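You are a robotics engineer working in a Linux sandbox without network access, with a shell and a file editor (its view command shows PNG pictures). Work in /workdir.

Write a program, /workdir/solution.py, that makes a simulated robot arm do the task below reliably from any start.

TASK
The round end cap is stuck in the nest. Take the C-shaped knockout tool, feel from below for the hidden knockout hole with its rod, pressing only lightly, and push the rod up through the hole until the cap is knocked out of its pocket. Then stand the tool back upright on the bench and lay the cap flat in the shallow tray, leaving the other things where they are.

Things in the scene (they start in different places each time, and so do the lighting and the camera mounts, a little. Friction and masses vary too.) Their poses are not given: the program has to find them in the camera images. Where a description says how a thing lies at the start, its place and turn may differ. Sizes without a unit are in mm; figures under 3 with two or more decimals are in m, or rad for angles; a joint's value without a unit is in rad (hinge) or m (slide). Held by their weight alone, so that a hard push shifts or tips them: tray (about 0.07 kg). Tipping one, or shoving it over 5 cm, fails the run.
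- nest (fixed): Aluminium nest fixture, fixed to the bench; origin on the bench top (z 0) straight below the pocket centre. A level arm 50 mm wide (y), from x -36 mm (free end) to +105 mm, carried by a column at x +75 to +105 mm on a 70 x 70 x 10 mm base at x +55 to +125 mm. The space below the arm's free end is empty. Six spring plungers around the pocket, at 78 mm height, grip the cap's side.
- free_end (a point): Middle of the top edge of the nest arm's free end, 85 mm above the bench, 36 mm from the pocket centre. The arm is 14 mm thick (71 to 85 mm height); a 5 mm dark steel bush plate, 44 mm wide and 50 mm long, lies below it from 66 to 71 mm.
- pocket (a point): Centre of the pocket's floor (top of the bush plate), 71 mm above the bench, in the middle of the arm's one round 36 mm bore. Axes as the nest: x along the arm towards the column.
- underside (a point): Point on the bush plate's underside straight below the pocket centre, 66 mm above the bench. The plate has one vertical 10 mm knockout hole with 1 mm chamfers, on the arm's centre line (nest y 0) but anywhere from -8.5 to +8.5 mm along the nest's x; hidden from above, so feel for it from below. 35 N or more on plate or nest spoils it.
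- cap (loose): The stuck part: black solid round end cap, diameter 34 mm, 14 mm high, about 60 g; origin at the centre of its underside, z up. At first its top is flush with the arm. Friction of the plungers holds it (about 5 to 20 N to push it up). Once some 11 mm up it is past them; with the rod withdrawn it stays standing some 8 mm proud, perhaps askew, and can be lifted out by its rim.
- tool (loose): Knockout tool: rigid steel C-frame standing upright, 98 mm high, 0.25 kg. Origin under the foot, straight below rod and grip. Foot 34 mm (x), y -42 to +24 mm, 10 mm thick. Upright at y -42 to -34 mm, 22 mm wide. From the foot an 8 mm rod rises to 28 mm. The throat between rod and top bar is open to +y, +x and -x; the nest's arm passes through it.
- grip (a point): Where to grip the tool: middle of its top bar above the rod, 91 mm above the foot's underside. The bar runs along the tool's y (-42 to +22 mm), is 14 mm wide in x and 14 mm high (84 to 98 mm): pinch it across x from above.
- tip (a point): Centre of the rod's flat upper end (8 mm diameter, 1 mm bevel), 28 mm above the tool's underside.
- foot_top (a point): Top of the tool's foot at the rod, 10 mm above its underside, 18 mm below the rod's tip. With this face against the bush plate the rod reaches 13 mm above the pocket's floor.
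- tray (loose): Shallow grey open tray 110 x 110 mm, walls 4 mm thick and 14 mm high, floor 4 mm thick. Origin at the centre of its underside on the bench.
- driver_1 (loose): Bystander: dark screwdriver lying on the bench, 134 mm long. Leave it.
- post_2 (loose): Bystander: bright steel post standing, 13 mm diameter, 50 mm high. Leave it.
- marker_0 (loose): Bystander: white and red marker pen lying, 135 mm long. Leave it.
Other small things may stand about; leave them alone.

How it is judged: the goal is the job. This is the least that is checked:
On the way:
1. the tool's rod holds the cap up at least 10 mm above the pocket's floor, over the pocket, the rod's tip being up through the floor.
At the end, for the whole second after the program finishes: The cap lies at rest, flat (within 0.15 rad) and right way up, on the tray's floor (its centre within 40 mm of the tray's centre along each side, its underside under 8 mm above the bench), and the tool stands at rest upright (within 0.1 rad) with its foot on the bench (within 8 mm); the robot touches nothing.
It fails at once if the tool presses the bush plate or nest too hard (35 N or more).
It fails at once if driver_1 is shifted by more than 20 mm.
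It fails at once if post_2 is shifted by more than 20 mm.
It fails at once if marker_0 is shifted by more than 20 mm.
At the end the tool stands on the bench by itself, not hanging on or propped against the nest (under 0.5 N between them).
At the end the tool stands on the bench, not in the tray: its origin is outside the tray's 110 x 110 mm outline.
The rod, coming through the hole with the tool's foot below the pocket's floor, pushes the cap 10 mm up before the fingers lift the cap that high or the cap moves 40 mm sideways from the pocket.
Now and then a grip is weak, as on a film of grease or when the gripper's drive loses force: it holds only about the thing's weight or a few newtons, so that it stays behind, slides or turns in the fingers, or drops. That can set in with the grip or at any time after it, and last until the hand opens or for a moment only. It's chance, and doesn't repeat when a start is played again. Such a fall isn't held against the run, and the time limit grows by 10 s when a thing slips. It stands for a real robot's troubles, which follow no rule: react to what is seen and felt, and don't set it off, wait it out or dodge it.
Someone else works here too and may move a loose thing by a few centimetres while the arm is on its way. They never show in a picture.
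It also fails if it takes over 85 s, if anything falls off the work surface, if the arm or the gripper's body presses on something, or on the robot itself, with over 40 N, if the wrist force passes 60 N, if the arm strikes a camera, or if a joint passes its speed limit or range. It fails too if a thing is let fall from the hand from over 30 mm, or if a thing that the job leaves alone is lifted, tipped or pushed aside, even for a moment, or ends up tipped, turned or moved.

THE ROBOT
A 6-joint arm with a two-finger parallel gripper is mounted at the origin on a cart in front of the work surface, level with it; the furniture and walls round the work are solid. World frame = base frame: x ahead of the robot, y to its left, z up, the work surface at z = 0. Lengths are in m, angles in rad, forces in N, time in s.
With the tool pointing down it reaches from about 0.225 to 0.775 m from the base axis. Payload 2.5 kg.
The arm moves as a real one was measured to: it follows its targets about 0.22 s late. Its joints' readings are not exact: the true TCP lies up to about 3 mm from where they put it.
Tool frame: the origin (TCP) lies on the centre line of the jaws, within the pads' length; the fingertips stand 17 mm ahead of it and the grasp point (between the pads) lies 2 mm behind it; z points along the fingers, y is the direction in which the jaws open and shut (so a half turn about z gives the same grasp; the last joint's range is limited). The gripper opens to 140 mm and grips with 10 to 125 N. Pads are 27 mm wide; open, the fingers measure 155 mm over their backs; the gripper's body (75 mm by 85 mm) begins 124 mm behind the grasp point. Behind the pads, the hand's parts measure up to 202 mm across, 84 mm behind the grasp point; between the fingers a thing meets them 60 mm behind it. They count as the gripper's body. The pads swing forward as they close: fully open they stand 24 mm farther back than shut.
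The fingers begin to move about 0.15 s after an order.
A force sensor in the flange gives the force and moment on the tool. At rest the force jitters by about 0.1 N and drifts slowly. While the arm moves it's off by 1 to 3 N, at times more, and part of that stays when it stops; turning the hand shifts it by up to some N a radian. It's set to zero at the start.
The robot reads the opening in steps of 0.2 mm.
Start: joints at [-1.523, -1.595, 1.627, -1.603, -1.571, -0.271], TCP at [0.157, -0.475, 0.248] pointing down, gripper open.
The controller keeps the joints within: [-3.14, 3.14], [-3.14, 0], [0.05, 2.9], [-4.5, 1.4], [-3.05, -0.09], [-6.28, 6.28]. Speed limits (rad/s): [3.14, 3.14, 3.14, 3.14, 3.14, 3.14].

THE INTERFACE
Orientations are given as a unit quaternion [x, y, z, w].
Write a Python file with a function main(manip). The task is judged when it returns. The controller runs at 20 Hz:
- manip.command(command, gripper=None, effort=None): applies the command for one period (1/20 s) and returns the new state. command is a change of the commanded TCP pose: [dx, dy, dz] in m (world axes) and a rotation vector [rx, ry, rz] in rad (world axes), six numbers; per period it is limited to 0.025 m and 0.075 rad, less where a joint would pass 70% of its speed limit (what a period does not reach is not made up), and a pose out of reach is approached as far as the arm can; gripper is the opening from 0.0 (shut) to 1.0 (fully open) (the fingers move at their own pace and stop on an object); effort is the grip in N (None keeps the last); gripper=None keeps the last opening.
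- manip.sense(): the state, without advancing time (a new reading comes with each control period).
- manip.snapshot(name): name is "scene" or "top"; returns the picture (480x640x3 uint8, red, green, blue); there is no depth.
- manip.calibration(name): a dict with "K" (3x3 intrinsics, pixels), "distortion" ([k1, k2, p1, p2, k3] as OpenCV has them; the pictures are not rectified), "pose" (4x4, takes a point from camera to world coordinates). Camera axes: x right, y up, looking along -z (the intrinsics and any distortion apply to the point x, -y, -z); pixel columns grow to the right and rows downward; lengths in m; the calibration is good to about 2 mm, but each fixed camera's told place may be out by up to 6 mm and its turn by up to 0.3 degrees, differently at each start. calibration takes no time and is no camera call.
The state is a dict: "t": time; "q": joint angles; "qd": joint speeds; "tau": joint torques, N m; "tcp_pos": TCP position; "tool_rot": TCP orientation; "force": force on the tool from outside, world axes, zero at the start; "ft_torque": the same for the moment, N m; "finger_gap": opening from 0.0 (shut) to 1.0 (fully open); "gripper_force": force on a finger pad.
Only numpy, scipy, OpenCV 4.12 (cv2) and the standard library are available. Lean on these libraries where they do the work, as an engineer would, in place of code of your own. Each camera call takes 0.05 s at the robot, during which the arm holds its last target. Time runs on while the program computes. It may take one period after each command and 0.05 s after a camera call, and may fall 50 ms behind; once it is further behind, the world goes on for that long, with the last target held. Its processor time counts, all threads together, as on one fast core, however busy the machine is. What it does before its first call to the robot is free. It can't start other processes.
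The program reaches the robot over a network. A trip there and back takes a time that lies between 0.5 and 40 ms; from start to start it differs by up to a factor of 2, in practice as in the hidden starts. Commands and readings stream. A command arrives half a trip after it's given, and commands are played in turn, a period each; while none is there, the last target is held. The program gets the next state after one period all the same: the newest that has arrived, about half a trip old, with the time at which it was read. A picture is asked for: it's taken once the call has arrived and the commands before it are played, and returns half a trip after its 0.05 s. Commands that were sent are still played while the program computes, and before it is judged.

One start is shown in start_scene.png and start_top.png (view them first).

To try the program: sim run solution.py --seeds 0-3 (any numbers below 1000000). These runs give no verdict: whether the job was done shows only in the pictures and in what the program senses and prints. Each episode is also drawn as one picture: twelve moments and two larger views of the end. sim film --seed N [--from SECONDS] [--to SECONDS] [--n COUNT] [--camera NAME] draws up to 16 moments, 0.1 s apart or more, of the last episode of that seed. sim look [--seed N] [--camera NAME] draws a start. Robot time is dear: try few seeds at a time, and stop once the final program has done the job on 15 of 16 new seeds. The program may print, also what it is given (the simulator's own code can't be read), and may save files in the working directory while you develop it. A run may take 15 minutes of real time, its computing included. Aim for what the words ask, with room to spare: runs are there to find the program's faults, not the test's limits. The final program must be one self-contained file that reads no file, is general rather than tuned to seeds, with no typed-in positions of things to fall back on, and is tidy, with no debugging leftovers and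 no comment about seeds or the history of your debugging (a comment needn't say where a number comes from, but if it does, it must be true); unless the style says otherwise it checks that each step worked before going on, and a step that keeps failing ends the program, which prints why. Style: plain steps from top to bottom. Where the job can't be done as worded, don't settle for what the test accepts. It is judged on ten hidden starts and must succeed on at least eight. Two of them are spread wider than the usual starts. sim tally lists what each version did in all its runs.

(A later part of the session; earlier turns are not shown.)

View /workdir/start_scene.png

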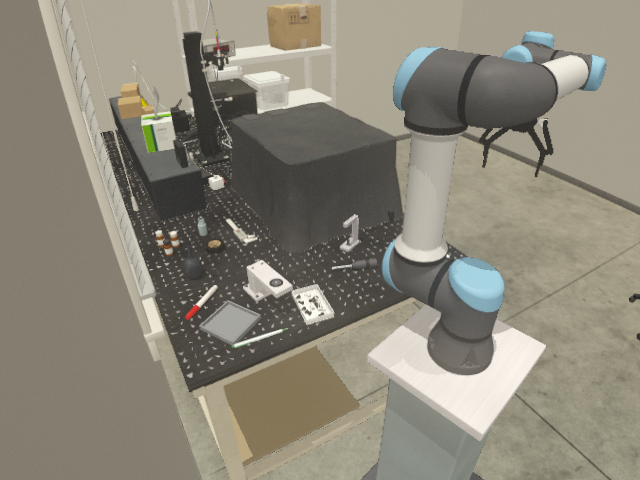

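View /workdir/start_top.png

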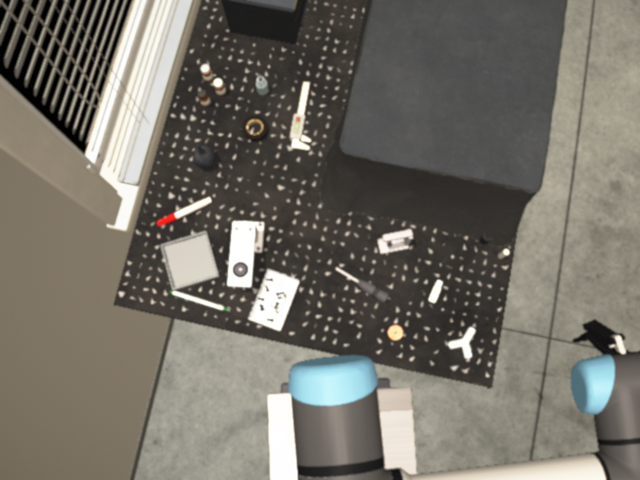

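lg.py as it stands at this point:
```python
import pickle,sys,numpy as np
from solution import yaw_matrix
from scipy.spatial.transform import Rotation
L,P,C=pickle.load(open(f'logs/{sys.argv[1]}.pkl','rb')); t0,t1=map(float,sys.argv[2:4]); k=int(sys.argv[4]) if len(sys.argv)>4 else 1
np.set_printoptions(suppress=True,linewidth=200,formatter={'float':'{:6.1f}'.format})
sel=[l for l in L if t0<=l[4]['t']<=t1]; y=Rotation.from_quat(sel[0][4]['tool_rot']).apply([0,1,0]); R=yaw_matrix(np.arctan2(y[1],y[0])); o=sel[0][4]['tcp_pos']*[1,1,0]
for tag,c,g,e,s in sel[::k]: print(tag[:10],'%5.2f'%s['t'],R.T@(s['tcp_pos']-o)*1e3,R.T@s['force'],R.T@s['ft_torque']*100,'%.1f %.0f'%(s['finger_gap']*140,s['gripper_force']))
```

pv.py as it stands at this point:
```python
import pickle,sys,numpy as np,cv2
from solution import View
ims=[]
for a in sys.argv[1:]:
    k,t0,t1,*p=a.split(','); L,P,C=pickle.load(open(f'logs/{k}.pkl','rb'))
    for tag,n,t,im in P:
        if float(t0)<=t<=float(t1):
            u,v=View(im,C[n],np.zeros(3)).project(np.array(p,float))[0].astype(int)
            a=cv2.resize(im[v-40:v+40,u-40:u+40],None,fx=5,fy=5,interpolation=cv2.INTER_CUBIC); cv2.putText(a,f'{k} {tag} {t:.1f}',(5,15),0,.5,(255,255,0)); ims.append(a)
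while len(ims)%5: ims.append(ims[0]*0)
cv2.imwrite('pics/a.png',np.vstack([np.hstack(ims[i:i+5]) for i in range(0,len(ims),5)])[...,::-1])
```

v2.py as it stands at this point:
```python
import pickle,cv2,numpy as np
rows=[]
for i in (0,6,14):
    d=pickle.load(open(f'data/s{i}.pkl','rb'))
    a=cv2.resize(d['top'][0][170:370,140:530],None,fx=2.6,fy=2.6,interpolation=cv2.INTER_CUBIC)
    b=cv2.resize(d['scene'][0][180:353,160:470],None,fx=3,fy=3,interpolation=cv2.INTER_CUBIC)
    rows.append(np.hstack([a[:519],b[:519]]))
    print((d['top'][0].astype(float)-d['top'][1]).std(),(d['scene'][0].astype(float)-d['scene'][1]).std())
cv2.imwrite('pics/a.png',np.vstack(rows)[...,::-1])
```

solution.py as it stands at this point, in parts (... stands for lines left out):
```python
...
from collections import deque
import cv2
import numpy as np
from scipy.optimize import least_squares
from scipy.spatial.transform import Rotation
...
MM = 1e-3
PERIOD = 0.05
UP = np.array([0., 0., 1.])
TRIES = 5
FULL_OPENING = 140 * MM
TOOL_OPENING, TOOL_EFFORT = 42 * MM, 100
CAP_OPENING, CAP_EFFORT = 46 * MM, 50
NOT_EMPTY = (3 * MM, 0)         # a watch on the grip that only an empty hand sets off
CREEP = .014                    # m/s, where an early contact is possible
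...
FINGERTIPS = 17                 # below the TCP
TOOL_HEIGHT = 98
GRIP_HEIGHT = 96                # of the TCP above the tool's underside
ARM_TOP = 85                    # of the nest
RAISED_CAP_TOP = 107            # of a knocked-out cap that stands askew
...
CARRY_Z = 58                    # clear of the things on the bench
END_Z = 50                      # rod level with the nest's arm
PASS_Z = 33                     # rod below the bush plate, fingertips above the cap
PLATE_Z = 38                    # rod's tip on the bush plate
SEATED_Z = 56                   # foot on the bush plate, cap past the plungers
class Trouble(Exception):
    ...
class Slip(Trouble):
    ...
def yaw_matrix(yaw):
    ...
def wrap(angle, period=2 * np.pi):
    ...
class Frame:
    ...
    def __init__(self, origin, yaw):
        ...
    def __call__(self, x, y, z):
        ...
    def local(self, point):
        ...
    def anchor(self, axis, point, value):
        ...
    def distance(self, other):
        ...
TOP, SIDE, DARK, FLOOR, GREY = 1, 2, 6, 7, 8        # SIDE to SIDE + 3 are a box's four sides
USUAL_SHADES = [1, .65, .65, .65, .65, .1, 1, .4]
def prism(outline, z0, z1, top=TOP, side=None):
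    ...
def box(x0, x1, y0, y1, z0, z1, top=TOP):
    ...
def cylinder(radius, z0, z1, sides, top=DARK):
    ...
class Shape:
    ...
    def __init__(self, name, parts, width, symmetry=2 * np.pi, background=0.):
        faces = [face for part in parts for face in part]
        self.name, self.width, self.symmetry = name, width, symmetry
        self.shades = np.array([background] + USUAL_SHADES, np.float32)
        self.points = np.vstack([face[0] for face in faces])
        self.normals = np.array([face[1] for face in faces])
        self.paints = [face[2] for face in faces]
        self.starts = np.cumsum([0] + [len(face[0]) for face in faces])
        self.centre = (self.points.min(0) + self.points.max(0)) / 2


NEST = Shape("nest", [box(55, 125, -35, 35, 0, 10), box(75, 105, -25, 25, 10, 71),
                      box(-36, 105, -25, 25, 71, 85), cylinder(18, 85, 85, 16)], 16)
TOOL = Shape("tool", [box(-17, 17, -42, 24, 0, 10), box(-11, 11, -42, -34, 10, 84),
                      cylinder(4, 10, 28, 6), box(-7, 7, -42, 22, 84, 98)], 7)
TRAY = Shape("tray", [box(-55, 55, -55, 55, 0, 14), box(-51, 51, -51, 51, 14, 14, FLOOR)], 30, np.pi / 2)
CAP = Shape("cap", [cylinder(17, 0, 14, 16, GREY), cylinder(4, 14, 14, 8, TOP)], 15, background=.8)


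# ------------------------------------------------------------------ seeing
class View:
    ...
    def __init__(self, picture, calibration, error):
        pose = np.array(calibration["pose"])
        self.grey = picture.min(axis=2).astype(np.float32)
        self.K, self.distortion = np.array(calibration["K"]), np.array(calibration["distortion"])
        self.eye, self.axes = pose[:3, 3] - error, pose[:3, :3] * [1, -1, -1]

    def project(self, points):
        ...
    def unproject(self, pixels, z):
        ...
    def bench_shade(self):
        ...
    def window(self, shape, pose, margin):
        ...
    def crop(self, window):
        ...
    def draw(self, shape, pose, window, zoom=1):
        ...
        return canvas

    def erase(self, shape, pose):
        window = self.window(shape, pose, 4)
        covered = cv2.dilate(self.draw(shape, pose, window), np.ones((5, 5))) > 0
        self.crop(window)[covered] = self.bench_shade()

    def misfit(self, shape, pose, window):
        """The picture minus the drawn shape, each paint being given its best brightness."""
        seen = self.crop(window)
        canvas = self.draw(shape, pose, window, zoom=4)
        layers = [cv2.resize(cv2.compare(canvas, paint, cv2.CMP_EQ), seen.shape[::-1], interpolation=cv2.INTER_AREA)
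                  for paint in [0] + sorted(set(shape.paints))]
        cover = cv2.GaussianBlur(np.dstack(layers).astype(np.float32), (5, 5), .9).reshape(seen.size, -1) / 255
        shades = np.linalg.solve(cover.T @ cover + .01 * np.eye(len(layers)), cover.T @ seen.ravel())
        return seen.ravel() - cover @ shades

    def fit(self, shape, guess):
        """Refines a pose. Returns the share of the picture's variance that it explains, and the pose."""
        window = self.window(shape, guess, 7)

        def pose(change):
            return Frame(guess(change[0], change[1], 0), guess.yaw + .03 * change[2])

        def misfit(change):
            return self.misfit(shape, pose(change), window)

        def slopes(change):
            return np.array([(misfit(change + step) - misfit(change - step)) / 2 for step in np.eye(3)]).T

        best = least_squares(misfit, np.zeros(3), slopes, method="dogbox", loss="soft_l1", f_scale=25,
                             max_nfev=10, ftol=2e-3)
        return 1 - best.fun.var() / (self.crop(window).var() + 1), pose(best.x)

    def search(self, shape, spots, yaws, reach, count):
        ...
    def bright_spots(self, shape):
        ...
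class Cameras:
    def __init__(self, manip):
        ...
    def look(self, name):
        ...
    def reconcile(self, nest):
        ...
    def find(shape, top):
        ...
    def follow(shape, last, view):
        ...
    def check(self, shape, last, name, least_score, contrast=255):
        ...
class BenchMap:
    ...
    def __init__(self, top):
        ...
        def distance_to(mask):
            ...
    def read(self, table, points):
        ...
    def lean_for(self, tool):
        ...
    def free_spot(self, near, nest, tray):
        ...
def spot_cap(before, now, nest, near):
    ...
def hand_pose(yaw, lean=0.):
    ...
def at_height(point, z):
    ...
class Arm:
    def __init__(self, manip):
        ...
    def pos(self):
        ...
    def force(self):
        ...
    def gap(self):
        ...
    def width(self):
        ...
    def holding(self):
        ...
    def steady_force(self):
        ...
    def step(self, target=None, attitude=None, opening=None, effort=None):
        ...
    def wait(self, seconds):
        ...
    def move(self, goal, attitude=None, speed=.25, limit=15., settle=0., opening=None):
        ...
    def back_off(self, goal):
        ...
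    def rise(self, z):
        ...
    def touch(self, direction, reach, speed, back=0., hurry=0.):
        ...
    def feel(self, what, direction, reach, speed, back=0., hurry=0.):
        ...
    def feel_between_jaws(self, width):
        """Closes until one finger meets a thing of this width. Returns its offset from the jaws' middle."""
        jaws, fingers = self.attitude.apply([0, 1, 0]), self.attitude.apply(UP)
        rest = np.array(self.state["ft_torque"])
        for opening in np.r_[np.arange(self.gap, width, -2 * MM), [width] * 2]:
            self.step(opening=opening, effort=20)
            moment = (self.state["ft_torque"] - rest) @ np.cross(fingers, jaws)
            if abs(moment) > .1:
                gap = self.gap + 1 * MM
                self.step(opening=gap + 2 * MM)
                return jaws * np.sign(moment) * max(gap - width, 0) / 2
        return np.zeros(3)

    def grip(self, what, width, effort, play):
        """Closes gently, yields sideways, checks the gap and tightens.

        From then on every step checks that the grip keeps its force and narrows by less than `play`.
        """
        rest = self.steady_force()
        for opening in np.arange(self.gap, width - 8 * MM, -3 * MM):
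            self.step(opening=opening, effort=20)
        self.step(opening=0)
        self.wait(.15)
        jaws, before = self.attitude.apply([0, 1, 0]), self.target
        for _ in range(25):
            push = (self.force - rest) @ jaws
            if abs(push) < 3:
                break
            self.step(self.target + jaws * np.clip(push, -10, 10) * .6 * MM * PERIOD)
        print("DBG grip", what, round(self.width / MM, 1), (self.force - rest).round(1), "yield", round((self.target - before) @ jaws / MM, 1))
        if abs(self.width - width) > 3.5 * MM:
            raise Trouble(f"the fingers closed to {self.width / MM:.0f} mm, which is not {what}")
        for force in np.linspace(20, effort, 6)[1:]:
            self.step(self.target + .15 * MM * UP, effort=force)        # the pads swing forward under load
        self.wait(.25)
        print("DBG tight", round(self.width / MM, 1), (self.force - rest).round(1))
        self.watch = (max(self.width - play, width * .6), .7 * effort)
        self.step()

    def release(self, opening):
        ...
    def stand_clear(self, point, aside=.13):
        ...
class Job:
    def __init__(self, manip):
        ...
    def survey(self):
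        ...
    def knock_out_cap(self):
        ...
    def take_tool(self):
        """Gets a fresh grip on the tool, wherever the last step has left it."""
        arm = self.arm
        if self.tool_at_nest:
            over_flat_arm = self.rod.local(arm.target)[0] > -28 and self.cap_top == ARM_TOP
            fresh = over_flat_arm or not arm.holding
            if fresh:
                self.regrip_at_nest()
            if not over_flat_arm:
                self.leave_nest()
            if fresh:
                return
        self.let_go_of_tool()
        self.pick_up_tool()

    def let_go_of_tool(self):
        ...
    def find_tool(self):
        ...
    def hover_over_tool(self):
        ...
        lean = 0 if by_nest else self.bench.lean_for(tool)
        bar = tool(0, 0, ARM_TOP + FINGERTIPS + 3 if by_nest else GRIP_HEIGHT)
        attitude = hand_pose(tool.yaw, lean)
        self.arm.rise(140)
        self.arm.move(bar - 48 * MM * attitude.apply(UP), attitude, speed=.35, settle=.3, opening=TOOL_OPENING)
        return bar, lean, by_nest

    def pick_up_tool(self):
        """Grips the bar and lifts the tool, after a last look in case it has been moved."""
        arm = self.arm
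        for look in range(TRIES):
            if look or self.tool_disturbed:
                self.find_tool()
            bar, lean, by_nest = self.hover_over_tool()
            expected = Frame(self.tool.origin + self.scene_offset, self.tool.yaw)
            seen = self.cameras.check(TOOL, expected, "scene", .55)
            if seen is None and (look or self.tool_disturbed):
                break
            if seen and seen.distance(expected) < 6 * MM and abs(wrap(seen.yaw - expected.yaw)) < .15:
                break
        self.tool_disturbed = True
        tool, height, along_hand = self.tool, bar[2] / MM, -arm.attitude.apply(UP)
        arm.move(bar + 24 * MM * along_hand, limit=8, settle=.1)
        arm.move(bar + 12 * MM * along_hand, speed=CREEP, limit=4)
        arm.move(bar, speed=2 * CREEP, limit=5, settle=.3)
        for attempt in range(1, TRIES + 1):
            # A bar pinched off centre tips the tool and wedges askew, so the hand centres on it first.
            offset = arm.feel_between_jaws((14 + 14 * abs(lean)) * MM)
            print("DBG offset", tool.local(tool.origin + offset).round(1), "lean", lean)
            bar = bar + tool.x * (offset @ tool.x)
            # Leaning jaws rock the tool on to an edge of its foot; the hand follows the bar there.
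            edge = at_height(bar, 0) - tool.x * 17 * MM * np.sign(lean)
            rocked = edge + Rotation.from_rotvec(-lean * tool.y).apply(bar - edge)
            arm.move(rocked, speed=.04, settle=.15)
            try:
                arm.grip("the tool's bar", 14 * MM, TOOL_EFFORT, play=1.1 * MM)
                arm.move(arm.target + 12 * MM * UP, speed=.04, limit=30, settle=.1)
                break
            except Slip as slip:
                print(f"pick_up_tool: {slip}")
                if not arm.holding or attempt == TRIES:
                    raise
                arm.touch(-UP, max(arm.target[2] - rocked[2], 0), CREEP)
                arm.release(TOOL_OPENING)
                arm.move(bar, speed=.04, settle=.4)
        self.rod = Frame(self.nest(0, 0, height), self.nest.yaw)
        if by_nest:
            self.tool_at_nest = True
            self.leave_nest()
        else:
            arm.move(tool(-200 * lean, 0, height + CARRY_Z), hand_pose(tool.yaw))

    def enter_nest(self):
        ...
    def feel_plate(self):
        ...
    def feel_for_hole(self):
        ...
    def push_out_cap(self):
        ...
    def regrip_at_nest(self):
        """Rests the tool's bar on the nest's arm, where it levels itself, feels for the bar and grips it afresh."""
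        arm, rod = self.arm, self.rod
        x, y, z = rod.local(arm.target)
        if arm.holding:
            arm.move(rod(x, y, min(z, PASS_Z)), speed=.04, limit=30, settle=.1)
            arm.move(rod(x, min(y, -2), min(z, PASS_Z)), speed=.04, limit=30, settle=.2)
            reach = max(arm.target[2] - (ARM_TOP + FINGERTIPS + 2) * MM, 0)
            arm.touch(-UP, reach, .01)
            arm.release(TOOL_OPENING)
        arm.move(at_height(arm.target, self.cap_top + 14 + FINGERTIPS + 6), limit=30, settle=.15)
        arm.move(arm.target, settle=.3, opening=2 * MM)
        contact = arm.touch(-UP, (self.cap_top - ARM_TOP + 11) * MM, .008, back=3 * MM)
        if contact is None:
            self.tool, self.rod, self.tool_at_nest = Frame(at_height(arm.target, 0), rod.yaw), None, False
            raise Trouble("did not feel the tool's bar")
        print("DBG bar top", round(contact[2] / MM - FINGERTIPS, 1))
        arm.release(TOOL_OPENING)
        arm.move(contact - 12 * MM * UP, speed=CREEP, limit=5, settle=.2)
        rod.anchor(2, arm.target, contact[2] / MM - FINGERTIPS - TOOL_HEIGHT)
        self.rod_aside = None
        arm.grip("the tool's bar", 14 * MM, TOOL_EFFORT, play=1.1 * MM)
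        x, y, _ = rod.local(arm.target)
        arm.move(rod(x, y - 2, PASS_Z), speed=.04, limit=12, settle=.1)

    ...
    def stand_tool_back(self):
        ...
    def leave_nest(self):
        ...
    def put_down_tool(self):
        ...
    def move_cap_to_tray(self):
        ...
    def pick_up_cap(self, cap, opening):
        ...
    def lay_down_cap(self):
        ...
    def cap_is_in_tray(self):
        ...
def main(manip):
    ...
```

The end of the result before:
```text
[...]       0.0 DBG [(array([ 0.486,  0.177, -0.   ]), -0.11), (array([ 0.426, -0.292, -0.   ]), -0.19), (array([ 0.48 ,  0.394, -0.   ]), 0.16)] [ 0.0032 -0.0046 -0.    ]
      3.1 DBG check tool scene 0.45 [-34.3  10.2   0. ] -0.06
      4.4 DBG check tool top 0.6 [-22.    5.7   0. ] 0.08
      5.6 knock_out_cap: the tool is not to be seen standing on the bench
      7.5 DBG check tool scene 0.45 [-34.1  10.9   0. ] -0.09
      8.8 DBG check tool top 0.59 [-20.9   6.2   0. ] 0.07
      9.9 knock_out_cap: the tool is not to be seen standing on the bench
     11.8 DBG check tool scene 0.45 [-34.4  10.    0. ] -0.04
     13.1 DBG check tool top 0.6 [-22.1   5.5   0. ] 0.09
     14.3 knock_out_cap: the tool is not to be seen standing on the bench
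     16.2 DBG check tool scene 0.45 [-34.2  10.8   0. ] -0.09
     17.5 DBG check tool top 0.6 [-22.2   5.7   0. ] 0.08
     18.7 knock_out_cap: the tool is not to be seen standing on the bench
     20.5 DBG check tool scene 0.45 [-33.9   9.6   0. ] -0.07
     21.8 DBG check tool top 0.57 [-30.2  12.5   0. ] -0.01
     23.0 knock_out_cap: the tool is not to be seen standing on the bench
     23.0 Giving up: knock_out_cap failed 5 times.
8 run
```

```bash
cd /workdir; python3 lg.py 202758 8.0 9.0|cut -c12-; echo; python3 lg.py 186064 5.4 7.4|cut -c12-; echo; python3 lg.py 183159 5.2 6.0|cut -c12-;  python3 pv.py 192622,0,10,.4,-.28,.04
```

View /workdir/pics/a.png

```text
 8.03 [   0.0    0.0   96.9] [   0.7    0.8    0.5] [  -0.3    0.1    2.2] 42.0 0
 8.08 [   0.0    0.0   96.6] [   0.4    0.4    0.2] [  -1.1   -0.6    1.4] 42.0 0
 8.13 [  -0.0    0.0   96.4] [   0.9    0.2    0.2] [  -0.4    0.2    1.9] 42.0 0
 8.18 [  -0.0    0.0   96.2] [   0.7    0.5    0.3] [  -0.2   -0.3    1.7] 42.0 0
 8.23 [  -0.0    0.0   96.2] [   0.4    0.5    0.1] [  -1.2   -0.3    1.7] 42.0 0
 8.28 [  -0.0    0.0   96.1] [   0.8    0.2    0.3] [  -0.6   -0.0    1.7] 41.1 0
 8.33 [  -0.0    0.0   96.1] [   0.6    0.1    0.2] [  -1.3   -0.1    2.2] 39.2 0
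 8.38 [  -0.0    0.0   96.0] [   0.8    0.3    0.0] [  -0.9   -0.7    2.4] 37.2 0
 8.43 [  -0.0    0.0   96.0] [   0.7    0.1    0.3] [  -0.9    0.3    1.5] 35.2 0
 8.48 [  -0.0    0.0   96.0] [   0.6    0.4    0.4] [  -0.5    0.1    1.5] 33.2 0
 8.53 [  -0.0    0.0   96.0] [   0.7    0.4    0.1] [  -1.0   -0.5    2.3] 31.2 0
 8.58 [  -0.0    0.0   96.0] [   0.6    0.2    0.4] [  -0.2    0.5    2.0] 29.1 0
 8.63 [  -0.0    0.0   96.0] [   0.5    0.2    0.1] [  -0.6   -0.7    2.5] 27.1 0
 8.68 [  -0.0    0.0   96.0] [   0.5    0.4    0.0] [  -0.9    1.0    1.4] 25.1 0
 8.73 [  -0.0    0.0   96.0] [   0.7    0.4    0.3] [  -0.5    0.7    1.6] 23.1 0
 8.78 [  -0.0    0.0   96.0] [   0.8    0.4    0.2] [  -1.1    0.1    1.3] 21.2 0
 8.83 [  -0.0    0.0   96.0] [   0.6    0.3    0.3] [  -1.5   -0.4    1.7] 19.2 0
 8.88 [  -0.0    0.0   96.0] [   0.7    0.4    0.1] [  -0.1    0.2    2.3] 17.2 0
 8.93 [   0.0    0.0   96.0] [   2.4    0.3    0.2] [  -4.2  -31.3    1.6] 15.2 0
 8.98 [  -0.0    0.0   96.0] [   0.6    0.2    0.3] [   3.0    6.8    2.6] 14.1 1

 5.42 [   0.0    0.0   97.8] [   0.3   -0.4    0.2] [   0.7  -37.3   -1.2] 42.0 0
 5.47 [  -0.1    0.0   97.2] [   0.2   -0.4    0.0] [   1.7  -38.3   -1.2] 42.0 0
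 5.52 [  -0.2   -0.0   96.8] [   0.4   -0.7    0.4] [   1.2  -38.1   -1.6] 42.0 0
 5.57 [  -0.3   -0.0   96.5] [   0.1   -0.4    0.4] [   0.4  -38.0   -1.8] 42.0 0
 5.62 [  -0.3    0.0   96.3] [   0.3   -0.7    0.1] [   0.5  -38.1    0.2] 42.0 0
 5.67 [  -0.4    0.0   96.2] [   0.1   -0.3    0.3] [  -0.7  -37.5   -0.9] 42.0 0
 5.72 [  -0.4    0.0   96.1] [   0.4   -0.2    0.6] [   0.1  -38.3   -0.4] 42.0 0
 5.77 [  -0.4    0.0   96.1] [   0.3   -0.3    0.8] [   1.1  -38.1   -0.9] 40.6 0
 5.82 [  -0.4    0.0   96.1] [   0.5   -0.3    0.7] [  -0.2  -38.8   -1.1] 38.6 0
 5.87 [  -0.4    0.0   96.0] [   0.5   -0.5    0.6] [   1.5  -31.3   -1.4] 36.6 0
 5.92 [  -0.5    0.0   96.1] [   0.7    0.1    1.2] [   6.9  -39.3   -1.2] 34.7 0
 5.97 [  -0.5    0.0   96.1] [   0.4   -0.3    0.9] [   6.8  -38.9   -2.3] 32.7 0
 6.02 [  -0.5    0.0   96.1] [   0.4   -0.5    1.0] [   7.5  -37.1   -2.9] 30.7 0
 6.07 [  -0.5    0.0   96.1] [   0.6   -0.5    0.8] [   7.6  -34.3   -2.4] 28.7 0
 6.12 [  -0.5    0.0   96.1] [   0.5   -0.6    1.1] [   6.7  -33.8   -2.3] 26.7 0
 6.17 [  -0.5    0.0   96.1] [   0.2   -0.4    1.1] [   6.1  -33.3   -2.2] 24.6 0
 6.22 [  -0.5    0.0   96.1] [   0.2   -0.5    1.2] [   5.3  -34.3   -1.8] 22.6 0
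 6.27 [  -0.5    0.0   96.1] [   0.4   -0.4    1.1] [   5.2  -34.3   -1.9] 20.6 0
 6.32 [  -0.5    0.0   96.0] [   0.4   -0.3    1.2] [   5.2  -36.3   -2.8] 18.6 0
 6.37 [  -0.4    0.0   96.0] [  -0.1   -0.6    1.2] [   2.2  -26.7   -1.8] 17.2 0
 6.42 [  -0.2    0.1   96.1] [  -0.1   -0.3    1.1] [   2.3  -16.7    0.1] 16.9 0
 6.47 [   0.4    0.1   96.1] [   0.2   -0.5    1.2] [   2.9  -18.3   -1.0] 16.7 0
 6.52 [   1.4    0.0   96.2] [  -0.2    0.1    0.9] [   3.2  -19.7   -0.3] 16.7 0
 6.57 [   2.7    0.1   96.3] [  -0.2   -0.0    0.6] [   2.6  -22.2   -1.1] 16.7 0
 6.62 [   4.3    0.1   96.4] [  -0.2    0.4    0.4] [   3.6  -24.0   -1.0] 16.7 0
 6.67 [   5.9    0.1   96.5] [   0.2   -0.2    0.4] [   4.3  -24.5   -0.7] 16.7 0
 6.72 [   7.7    0.0   96.6] [   0.1    0.2    0.6] [   3.4  -27.4   -1.1] 16.7 0
 6.77 [   9.5    0.1   96.8] [   0.6   -0.7    0.4] [   5.6  -31.9   -1.6] 16.7 0
 6.82 [  11.4    0.1   96.9] [   0.2   -0.2    0.7] [   4.9  -32.8   -1.8] 16.7 0
 6.87 [  13.3    0.1   97.1] [  -0.1   -0.3    0.2] [   3.7  -34.8   -1.2] 16.7 0
 6.92 [  14.9    0.1   97.3] [   0.4   -0.1    0.4] [   2.1  -36.9   -1.3] 16.7 0
 6.97 [  16.2    0.1   97.3] [   0.1   -0.8    0.3] [   3.2  -36.8   -1.7] 16.7 0
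 7.02 [  17.2    0.1   97.4] [   0.2   -0.3    0.3] [   3.3  -36.9   -1.6] 16.7 0
 7.07 [  17.8    0.0   97.4] [  -0.0    0.0    0.4] [   1.7  -36.3   -1.0] 16.7 0
 7.12 [  18.2    0.0   97.4] [   0.1   -0.7    0.7] [   2.0  -36.3   -1.5] 16.7 0
 7.17 [  18.5    0.1   97.5] [   2.7   -0.4    1.7] [   3.4  -74.5    2.1] 15.0 3
 7.22 [  18.4    0.1   97.7] [  -1.5   -0.2    3.5] [   8.9   22.8    1.0] 13.5 20
 7.27 [  18.5    0.1   97.7] [  -0.7   -0.7    3.0] [   4.6    7.9   -0.5] 13.5 20
 7.32 [  18.6    0.1   97.7] [  -1.2   -0.7    2.9] [   6.6    6.8   -0.3] 13.5 20
 7.37 [  18.6    0.1   97.8] [  -1.2   -1.0    5.2] [   3.4   33.8    1.7] 12.2 41

 5.21 [   0.0    0.0   96.5] [  -0.9   -0.5   -0.1] [  -1.0  -37.6   -2.7] 42.0 0
 5.26 [  -0.0    0.0   96.3] [  -0.9   -0.3    0.1] [  -1.2  -37.2   -3.5] 42.0 0
 5.31 [  -0.1    0.0   96.2] [  -0.7   -0.5   -0.2] [  -0.5  -37.2   -3.1] 42.0 0
 5.36 [  -0.1    0.0   96.1] [  -0.8   -0.2   -0.1] [  -0.5  -36.9   -2.6] 42.0 0
 5.41 [  -0.1    0.0   96.1] [  -0.8   -0.4    0.1] [  -0.8  -37.2   -2.1] 40.6 0
 5.46 [  -0.1    0.0   96.1] [  -0.7   -0.4    0.1] [  -0.8  -37.0   -3.1] 38.6 0
 5.51 [  -0.1    0.0   96.0] [  -0.6   -0.4   -0.1] [  -1.4  -37.8   -2.8] 36.6 0
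 5.56 [  -0.1    0.0   96.0] [  -0.5   -0.1    0.1] [  -0.7  -37.3   -2.9] 34.7 0
 5.61 [  -0.1    0.0   96.0] [  -0.6   -0.4    0.0] [  -1.3  -37.7   -3.4] 32.7 0
 5.66 [  -0.2    0.0   96.1] [  -0.7   -0.3    0.4] [   2.5  -37.2   -4.5] 30.7 0
 5.71 [  -0.2    0.0   96.0] [  -0.7   -0.6    0.4] [  -0.6  -31.8   -3.0] 28.7 0
 5.76 [  -0.2    0.0   96.0] [  -1.1   -0.4    0.8] [  -0.7  -21.3   -3.2] 26.7 0
 5.81 [  -0.2    0.0   96.1] [  -1.2   -0.3    0.8] [  -0.7  -27.5   -3.0] 24.6 0
 5.86 [  -0.2    0.0   96.0] [  -1.0   -0.3    0.6] [  -0.9  -30.6   -3.0] 22.6 0
 5.91 [  -0.2    0.0   96.0] [  -1.4   -0.6    1.0] [   0.1  -19.3   -2.7] 20.6 0
 5.96 [   0.1    0.1   96.1] [  -0.9   -0.4    0.0] [  -1.7  -33.8   -2.7] 22.5 0
```

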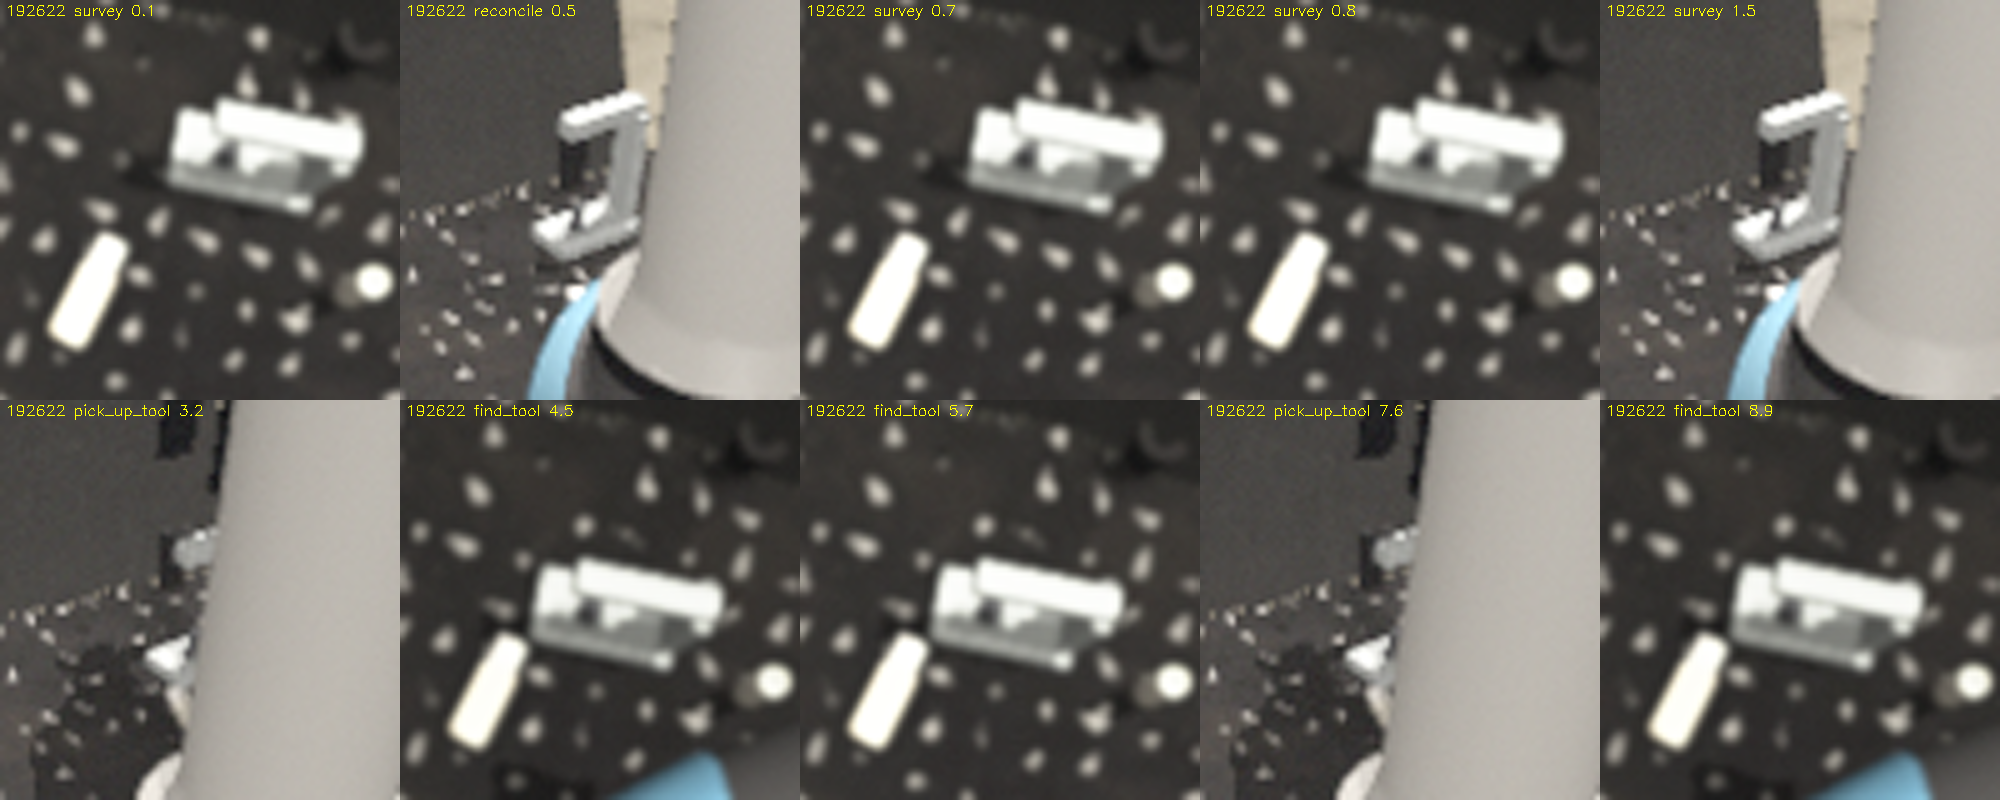

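```bash
cd /workdir; python3 - <<'E'
s=open('solution.py').read()
def rep(a,b,n=1):
    global s
    assert s.count(a)>=1,a
    s=s.replace(a,b)
def between(a,b,new):
    global s
    i=s.index(a); j=s.index(b,i); s=s[:i]+new+s[j:]
rep("def misfit(self, shape, pose, window):","def misfit(self, shape, pose, window, inside):")
between("        cover = cv2.Gauss","    def fit(self",'''        cover = cv2.GaussianBlur(np.dstack(layers).astype(np.float32), (5, 5), .9)[inside] / 255
        shades = np.linalg.solve(cover.T @ cover + .01 * np.eye(len(layers)), cover.T @ seen[inside])
        return seen[inside] - cover @ shades

''')
rep('''        window = self.window(shape, guess, 7)
''','''        window = self.window(shape, guess, 7)
        inside = cv2.dilate(self.draw(shape, guess, window), np.ones((9, 9))) > 0
        if inside.sum() < 100:
            return 0, guess
''')
rep("pose(change), window)","pose(change), window, inside)")
rep("self.crop(window).var()","self.crop(window)[inside].var()")
rep("[box(-17, 17, -42, 24, 0, 10), ","[box(-17, 17, -42, 24, 0, 10, FLOOR), ")
rep("self.grey = picture.min(axis=2).astype(np.float32)","self.grey = np.minimum(picture.min(axis=2), CEIL).astype(np.float32)")
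rep("TRIES = 5","TRIES = 5\nCEIL=255")
between('''        rest = np.array(self.state["ft_torque"])''',"        return np.zeros(3)",'''        moments = [self.state["ft_torque"]]
        for opening in np.r_[np.arange(self.gap, width, -2 * MM), [width] * 2]:
            self.step(opening=opening, effort=20)
            rest = np.mean(moments, axis=0)
            if len(moments) > 2 and np.linalg.norm(self.state["ft_torque"] - rest) > .045:
                gap, push = self.gap + 1 * MM, 0
                for _ in range(3):
                    push += (self.state["ft_torque"] - rest) @ np.cross(fingers, jaws)
                    self.step(opening=gap + 2 * MM)
                return jaws * np.sign(push) * max(gap - width, 0) / 2
            moments.append(self.state["ft_torque"])
''')
rep('''        if abs(self.width - width) > 3.5 * MM:
            raise Trouble(f"the fingers closed to {self.width / MM:.0f} mm, which is not {what}")
''','''        found = self.width
        if abs(found - width) > 3.5 * MM:
            raise Trouble(f"the fingers closed to {found / MM:.0f} mm, which is not {what}")
''')
rep('''.7 * effort)
        self.step()
''','''.7 * effort)
        self.step()
        return found
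''')
rep("checks the gap and tightens.","checks the width and tightens. Returns the width found.")
rep('''                arm.grip("the tool's bar", 14 * MM, TOOL_EFFORT, play=1.1 * MM)
                arm.move(arm.target + 12''','''                if arm.grip("the tool's bar", 14 * MM, TOOL_EFFORT, play=1.1 * MM) > 14.8 * MM:
                    raise Slip("the bar has wedged askew")
                arm.move(arm.target + 12''')
open('solution.py','w').write(s)
E
cat > t3.py <<'E'
import solution as S
from solution import *
import pickle,glob,builtins
S.print=lambda *a:None
class M:
    def __init__(s,P,C): s.P,s.C=P,C
    def snapshot(s,n): return next(p[3] for p in s.P if p[1]==n)
    def calibration(s,n): return s.C[n]
D=[]
for f in sorted(glob.glob('logs/*.pkl')):
    L,P,C=pickle.load(open(f,'rb')); D.append((f[5:11],P,C))
for i in (5,8,10,11,13,14,15,16,17,18,19):
    d=pickle.load(open(f'data/s{i}.pkl','rb')); D.append((f's{i}',[('',n,0,d[n][0]) for n in('top','scene')],{n:d[n+'_cal'] for n in('top','scene')}))
for ceil in (255,170):
  S.CEIL=ceil; print(ceil)
  for k,P,C in D:
    c=Cameras(M(P,C)); t=c.look('top'); nest=c.find(NEST,t); a=t.fit(NEST,nest)[0]; b=c.follow(NEST,nest,c.look('scene'))[0]; nest=c.reconcile(nest); t=c.look('top'); t.erase(NEST,nest); tray=c.find(TRAY,t); tool=c.find(TOOL,t)
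    fl=t.fit(TOOL,Frame(tool(0,-18,0),tool.yaw+np.pi))[0]
    t2=c.look('top'); t2.erase(NEST,nest); t2.erase(TOOL,tool); oth=max(t2.fit(TOOL,g)[0] for g in t2.search(TOOL,t2.bright_spots(TOOL),np.arange(24)*np.pi/12,16,3))
    o='%s N %.2f %.2f Y %.2f T %.2f fl %.2f oth %.2f yaw %.2f|'%(k,a,b,t.fit(TRAY,tray)[0],t.fit(TOOL,tool)[0],fl,oth,tool.yaw)
    for tag,n,tt,im in [P[1]]+[p for p in P if p[0] in('pick_up_tool','find_tool') and p[2]<6.5][:2]:
        sc,p=c.follow(TOOL,tool,View(im,C[n],c.error[n])); o+=' %s %.2f (%.0f %.0f %.2f)'%(n[0],sc,*tool.local(p.origin)[:2],p.yaw-tool.yaw)
    print(o)
E
python3 t3.py
```

```text
255
178248 N 0.92 0.79 Y 0.93 T 0.93 fl 0.87 oth 0.50 yaw -0.49| s 0.47 (-3 1 -0.08) s 0.53 (-9 -20 0.45) t 0.90 (-12 -19 -0.01)
183159 N 0.90 0.80 Y 0.91 T 0.94 fl 0.85 oth 0.53 yaw 0.26| s 0.90 (4 5 -0.01) s 0.84 (6 4 -0.01)
185237 N 0.93 0.86 Y 0.93 T 0.82 fl 0.76 oth 0.51 yaw -0.04| s 0.81 (1 -0 -0.01) t 0.83 (-0 -0 0.00) s 0.69 (0 0 0.00)
186064 N 0.88 0.90 Y 0.87 T 0.96 fl 0.87 oth 0.50 yaw 0.16| s 0.90 (-1 1 0.00) s 0.90 (-1 1 -0.01)
187540 N 0.95 0.89 Y 0.86 T 0.96 fl 0.90 oth 0.56 yaw -0.00| s 0.90 (0 1 -0.00) s 0.88 (21 18 -0.03) t 0.95 (21 17 -0.00)
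188427 N 0.94 0.90 Y 0.93 T 0.93 fl 0.86 oth 0.67 yaw -0.45| s 0.43 (-14 -36 0.80) s 0.47 (-87 35 0.82) t 0.93 (0 0 -0.00)
190310 N 0.89 0.80 Y 0.88 T 0.93 fl 0.86 oth 0.46 yaw -0.05| s 0.86 (-2 6 -0.01) t 0.93 (-0 0 -0.00) s 0.73 (16 -3 -0.01)
192622 N 0.94 0.86 Y 0.94 T 0.84 fl 0.84 oth 0.51 yaw -0.19| s 0.54 (-2 1 -0.02) s 0.54 (-29 10 0.04) t 0.79 (-30 13 -0.00)
202758 N 0.94 0.80 Y 0.94 T 0.86 fl 0.84 oth 0.55 yaw -2.58| s 0.73 (0 4 0.10) s 0.72 (35 -1 0.09) t 0.88 (34 -4 -0.02)
203229 N 0.95 0.78 Y 0.92 T 0.89 fl 0.87 oth 0.54 yaw 0.40| s 0.44 (-11 -206 0.20) s 0.53 (-29 144 0.17) t 0.89 (0 0 -0.00)
204038 N 0.93 0.83 Y 0.88 T 0.85 fl 0.85 oth 0.50 yaw 0.18| s 0.83 (-0 2 0.01) t 0.86 (-0 -0 -0.00) s 0.75 (-0 2 0.03)
204261 N 0.89 0.81 Y 0.78 T 0.87 fl 0.82 oth 0.50 yaw 0.20| s 0.86 (-1 3 0.00) t 0.87 (-0 0 -0.00) s 0.81 (-1 6 -0.02)
205358 N 0.86 0.78 Y 0.87 T 0.89 fl 0.78 oth 0.57 yaw -0.16| s 0.84 (-3 3 -0.00) s 0.73 (-0 2 -0.05)
205560 N 0.94 0.86 Y 0.94 T 0.83 fl 0.74 oth 0.52 yaw -0.07| s 0.84 (1 -0 0.00) t 0.81 (-14 20 -0.00) s 0.76 (-11 18 -0.00)
206228 N 0.94 0.83 Y 0.91 T 0.91 fl 0.86 oth 0.50 yaw -0.23| s 0.86 (1 -1 0.00) s 0.74 (2 -1 -0.04)
206621 N 0.92 0.88 Y 0.91 T 0.91 fl 0.82 oth 0.51 yaw -0.16| s 0.89 (-1 5 -0.01) s 0.72 (0 6 -0.01)
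210675 N 0.95 0.85 Y 0.91 T 0.93 fl 0.83 oth 0.63 yaw 0.13| s 0.88 (-1 -0 -0.00) s 0.86 (-20 18 0.01) t 0.93 (-19 18 0.00)
s5 N 0.95 0.87 Y 0.94 T 0.91 fl 0.79 oth 0.56 yaw 0.07| s 0.85 (1 -1 0.01)
s8 N 0.94 0.88 Y 0.95 T 0.91 fl 0.82 oth 0.54 yaw -0.37| s 0.88 (2 -1 -0.02)
s10 N 0.90 0.89 Y 0.93 T 0.89 fl 0.80 oth 0.56 yaw -0.02| s 0.85 (-1 1 0.01)
s11 N 0.87 0.92 Y 0.86 T 0.94 fl 0.91 oth 0.48 yaw -0.06| s 0.92 (1 -1 0.01)
s13 N 0.92 0.88 Y 0.92 T 0.93 fl 0.83 oth 0.56 yaw -0.22| s 0.89 (-0 -0 -0.00)
s14 N 0.92 0.78 Y 0.93 T 0.96 fl 0.88 oth 0.69 yaw 0.60| s 0.92 (0 2 0.01)
s15 N 0.94 0.90 Y 0.93 T 0.90 fl 0.81 oth 0.53 yaw 0.01| s 0.83 (-3 6 0.01)
s16 N 0.94 0.70 Y 0.91 T 0.90 fl 0.82 oth 0.53 yaw -0.49| s 0.33 (-6 -1 -0.01)
s17 N 0.84 0.90 Y 0.91 T 0.87 fl 0.85 oth 0.54 yaw -0.27| s 0.79 (2 -2 -0.01)
s18 N 0.91 0.80 Y 0.93 T 0.93 fl 0.87 oth 0.53 yaw 0.23| s 0.51 (-40 93 1.01)
s19 N 0.95 0.83 Y 0.95 T 0.91 fl 0.79 oth 0.56 yaw 0.20| s 0.86 (1 -0 -0.00)
170
178248 N 0.80 0.76 Y 0.92 T 0.92 fl 0.87 oth 0.51 yaw -0.49| s 0.40 (-4 -7 -0.11) s 0.57 (-11 -19 0.46) t 0.87 (-12 -19 -0.00)
183159 N 0.86 0.75 Y 0.91 T 0.82 fl 0.76 oth 0.52 yaw 0.25| s 0.88 (4 6 0.01) s 0.84 (5 5 0.01)
185237 N 0.84 0.80 Y 0.91 T 0.78 fl 0.72 oth 0.53 yaw -0.04| s 0.78 (0 1 -0.02) t 0.80 (-0 -0 0.01) s 0.69 (0 0 0.00)
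186064 N 0.86 0.89 Y 0.87 T 0.92 fl 0.87 oth 0.69 yaw 0.17| s 0.87 (-0 -0 -0.01) s 0.85 (-0 0 -0.00)
187540 N 0.91 0.86 Y 0.86 T 0.91 fl 0.88 oth 0.53 yaw -0.00| s 0.90 (0 2 0.00) s 0.88 (21 18 -0.03) t 0.95 (21 17 -0.00)
188427 N 0.85 0.89 Y 0.91 T 0.89 fl 0.82 oth 0.69 yaw -0.45| s 0.14 (-5 -8 0.15) s 0.37 (-5 -4 0.08) t 0.89 (0 0 0.00)
190310 N 0.86 0.75 Y 0.88 T 0.90 fl 0.86 oth 0.52 yaw -0.06| s 0.84 (-2 6 -0.00) t 0.91 (-0 -0 0.00) s 0.72 (17 -2 -0.03)
192622 N 0.86 0.83 Y 0.93 T 0.82 fl 0.77 oth 0.52 yaw -0.18| s 0.45 (-2 -0 -0.01) s 0.53 (-31 10 0.14) t 0.75 (-30 13 -0.01)
202758 N 0.85 0.78 Y 0.95 T 0.78 fl 0.77 oth 0.53 yaw 0.58| s 0.80 (-0 -2 0.01) s 0.83 (-35 3 -0.01) t 0.81 (-34 5 -0.02)
203229 N 0.87 0.74 Y 0.88 T 0.83 fl 0.79 oth 0.53 yaw 0.38| s 0.47 (-7 -208 0.21) s 0.52 (-32 146 0.20) t 0.85 (-0 1 0.01)
204038 N 0.87 0.82 Y 0.88 T 0.84 fl 0.81 oth 0.54 yaw 0.17| s 0.84 (-0 -0 0.02) t 0.84 (-0 0 0.00) s 0.77 (-1 2 0.03)
204261 N 0.86 0.74 Y 0.82 T 0.84 fl 0.76 oth 0.56 yaw 0.19| s 0.85 (-2 6 0.01) t 0.85 (-0 -0 0.00) s 0.82 (-1 6 -0.02)
205358 N 0.72 0.69 Y 0.85 T 0.85 fl 0.75 oth 0.52 yaw -0.16| s 0.82 (-4 4 -0.01) s 0.74 (-1 4 -0.06)
205560 N 0.84 0.86 Y 0.92 T 0.78 fl 0.72 oth 0.55 yaw -0.08| s 0.84 (0 0 0.00) t 0.75 (-15 20 0.01) s 0.76 (-13 19 -0.00)
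206228 N 0.88 0.77 Y 0.90 T 0.86 fl 0.82 oth 0.53 yaw -0.21| s 0.84 (1 0 -0.01) s 0.76 (2 0 -0.04)
206621 N 0.86 0.86 Y 0.89 T 0.83 fl 0.78 oth 0.53 yaw -0.16| s 0.88 (-0 5 -0.01) s 0.74 (1 7 -0.01)
210675 N 0.88 0.83 Y 0.91 T 0.89 fl 0.81 oth 0.57 yaw 0.13| s 0.86 (-1 -1 0.00) s 0.88 (-21 19 -0.00) t 0.90 (-19 18 0.01)
s5 N 0.88 0.83 Y 0.93 T 0.83 fl 0.77 oth 0.53 yaw 0.06| s 0.80 (1 0 0.02)
s8 N 0.90 0.89 Y 0.95 T 0.87 fl 0.81 oth 0.55 yaw -0.38| s 0.88 (1 -0 -0.02)
s10 N 0.78 0.90 Y 0.92 T 0.83 fl 0.80 oth 0.54 yaw -0.02| s 0.85 (-1 2 -0.02)
s11 N 0.84 0.90 Y 0.87 T 0.89 fl 0.87 oth 0.52 yaw -0.07| s 0.91 (1 -1 0.02)
s13 N 0.81 0.86 Y 0.92 T 0.91 fl 0.85 oth 0.52 yaw -0.22| s 0.88 (0 1 -0.00)
s14 N 0.85 0.80 Y 0.92 T 0.90 fl 0.83 oth 0.55 yaw 0.59| s 0.90 (0 1 0.02)
s15 N 0.86 0.85 Y 0.90 T 0.84 fl 0.78 oth 0.53 yaw 0.01| s 0.79 (-1 7 -0.00)
s16 N 0.87 0.65 Y 0.91 T 0.83 fl 0.79 oth 0.53 yaw -0.49| s 0.46 (44 -134 0.92)
s17 N 0.80 0.89 Y 0.91 T 0.88 fl 0.85 oth 0.53 yaw -0.26| s 0.76 (1 -1 -0.02)
s18 N 0.84 0.75 Y 0.92 T 0.88 fl 0.83 oth 0.54 yaw 0.24| s 0.44 (-29 93 0.66)
s19 N 0.88 0.78 Y 0.95 T 0.86 fl 0.80 oth 0.53 yaw 0.20| s 0.85 (1 1 -0.00)
```

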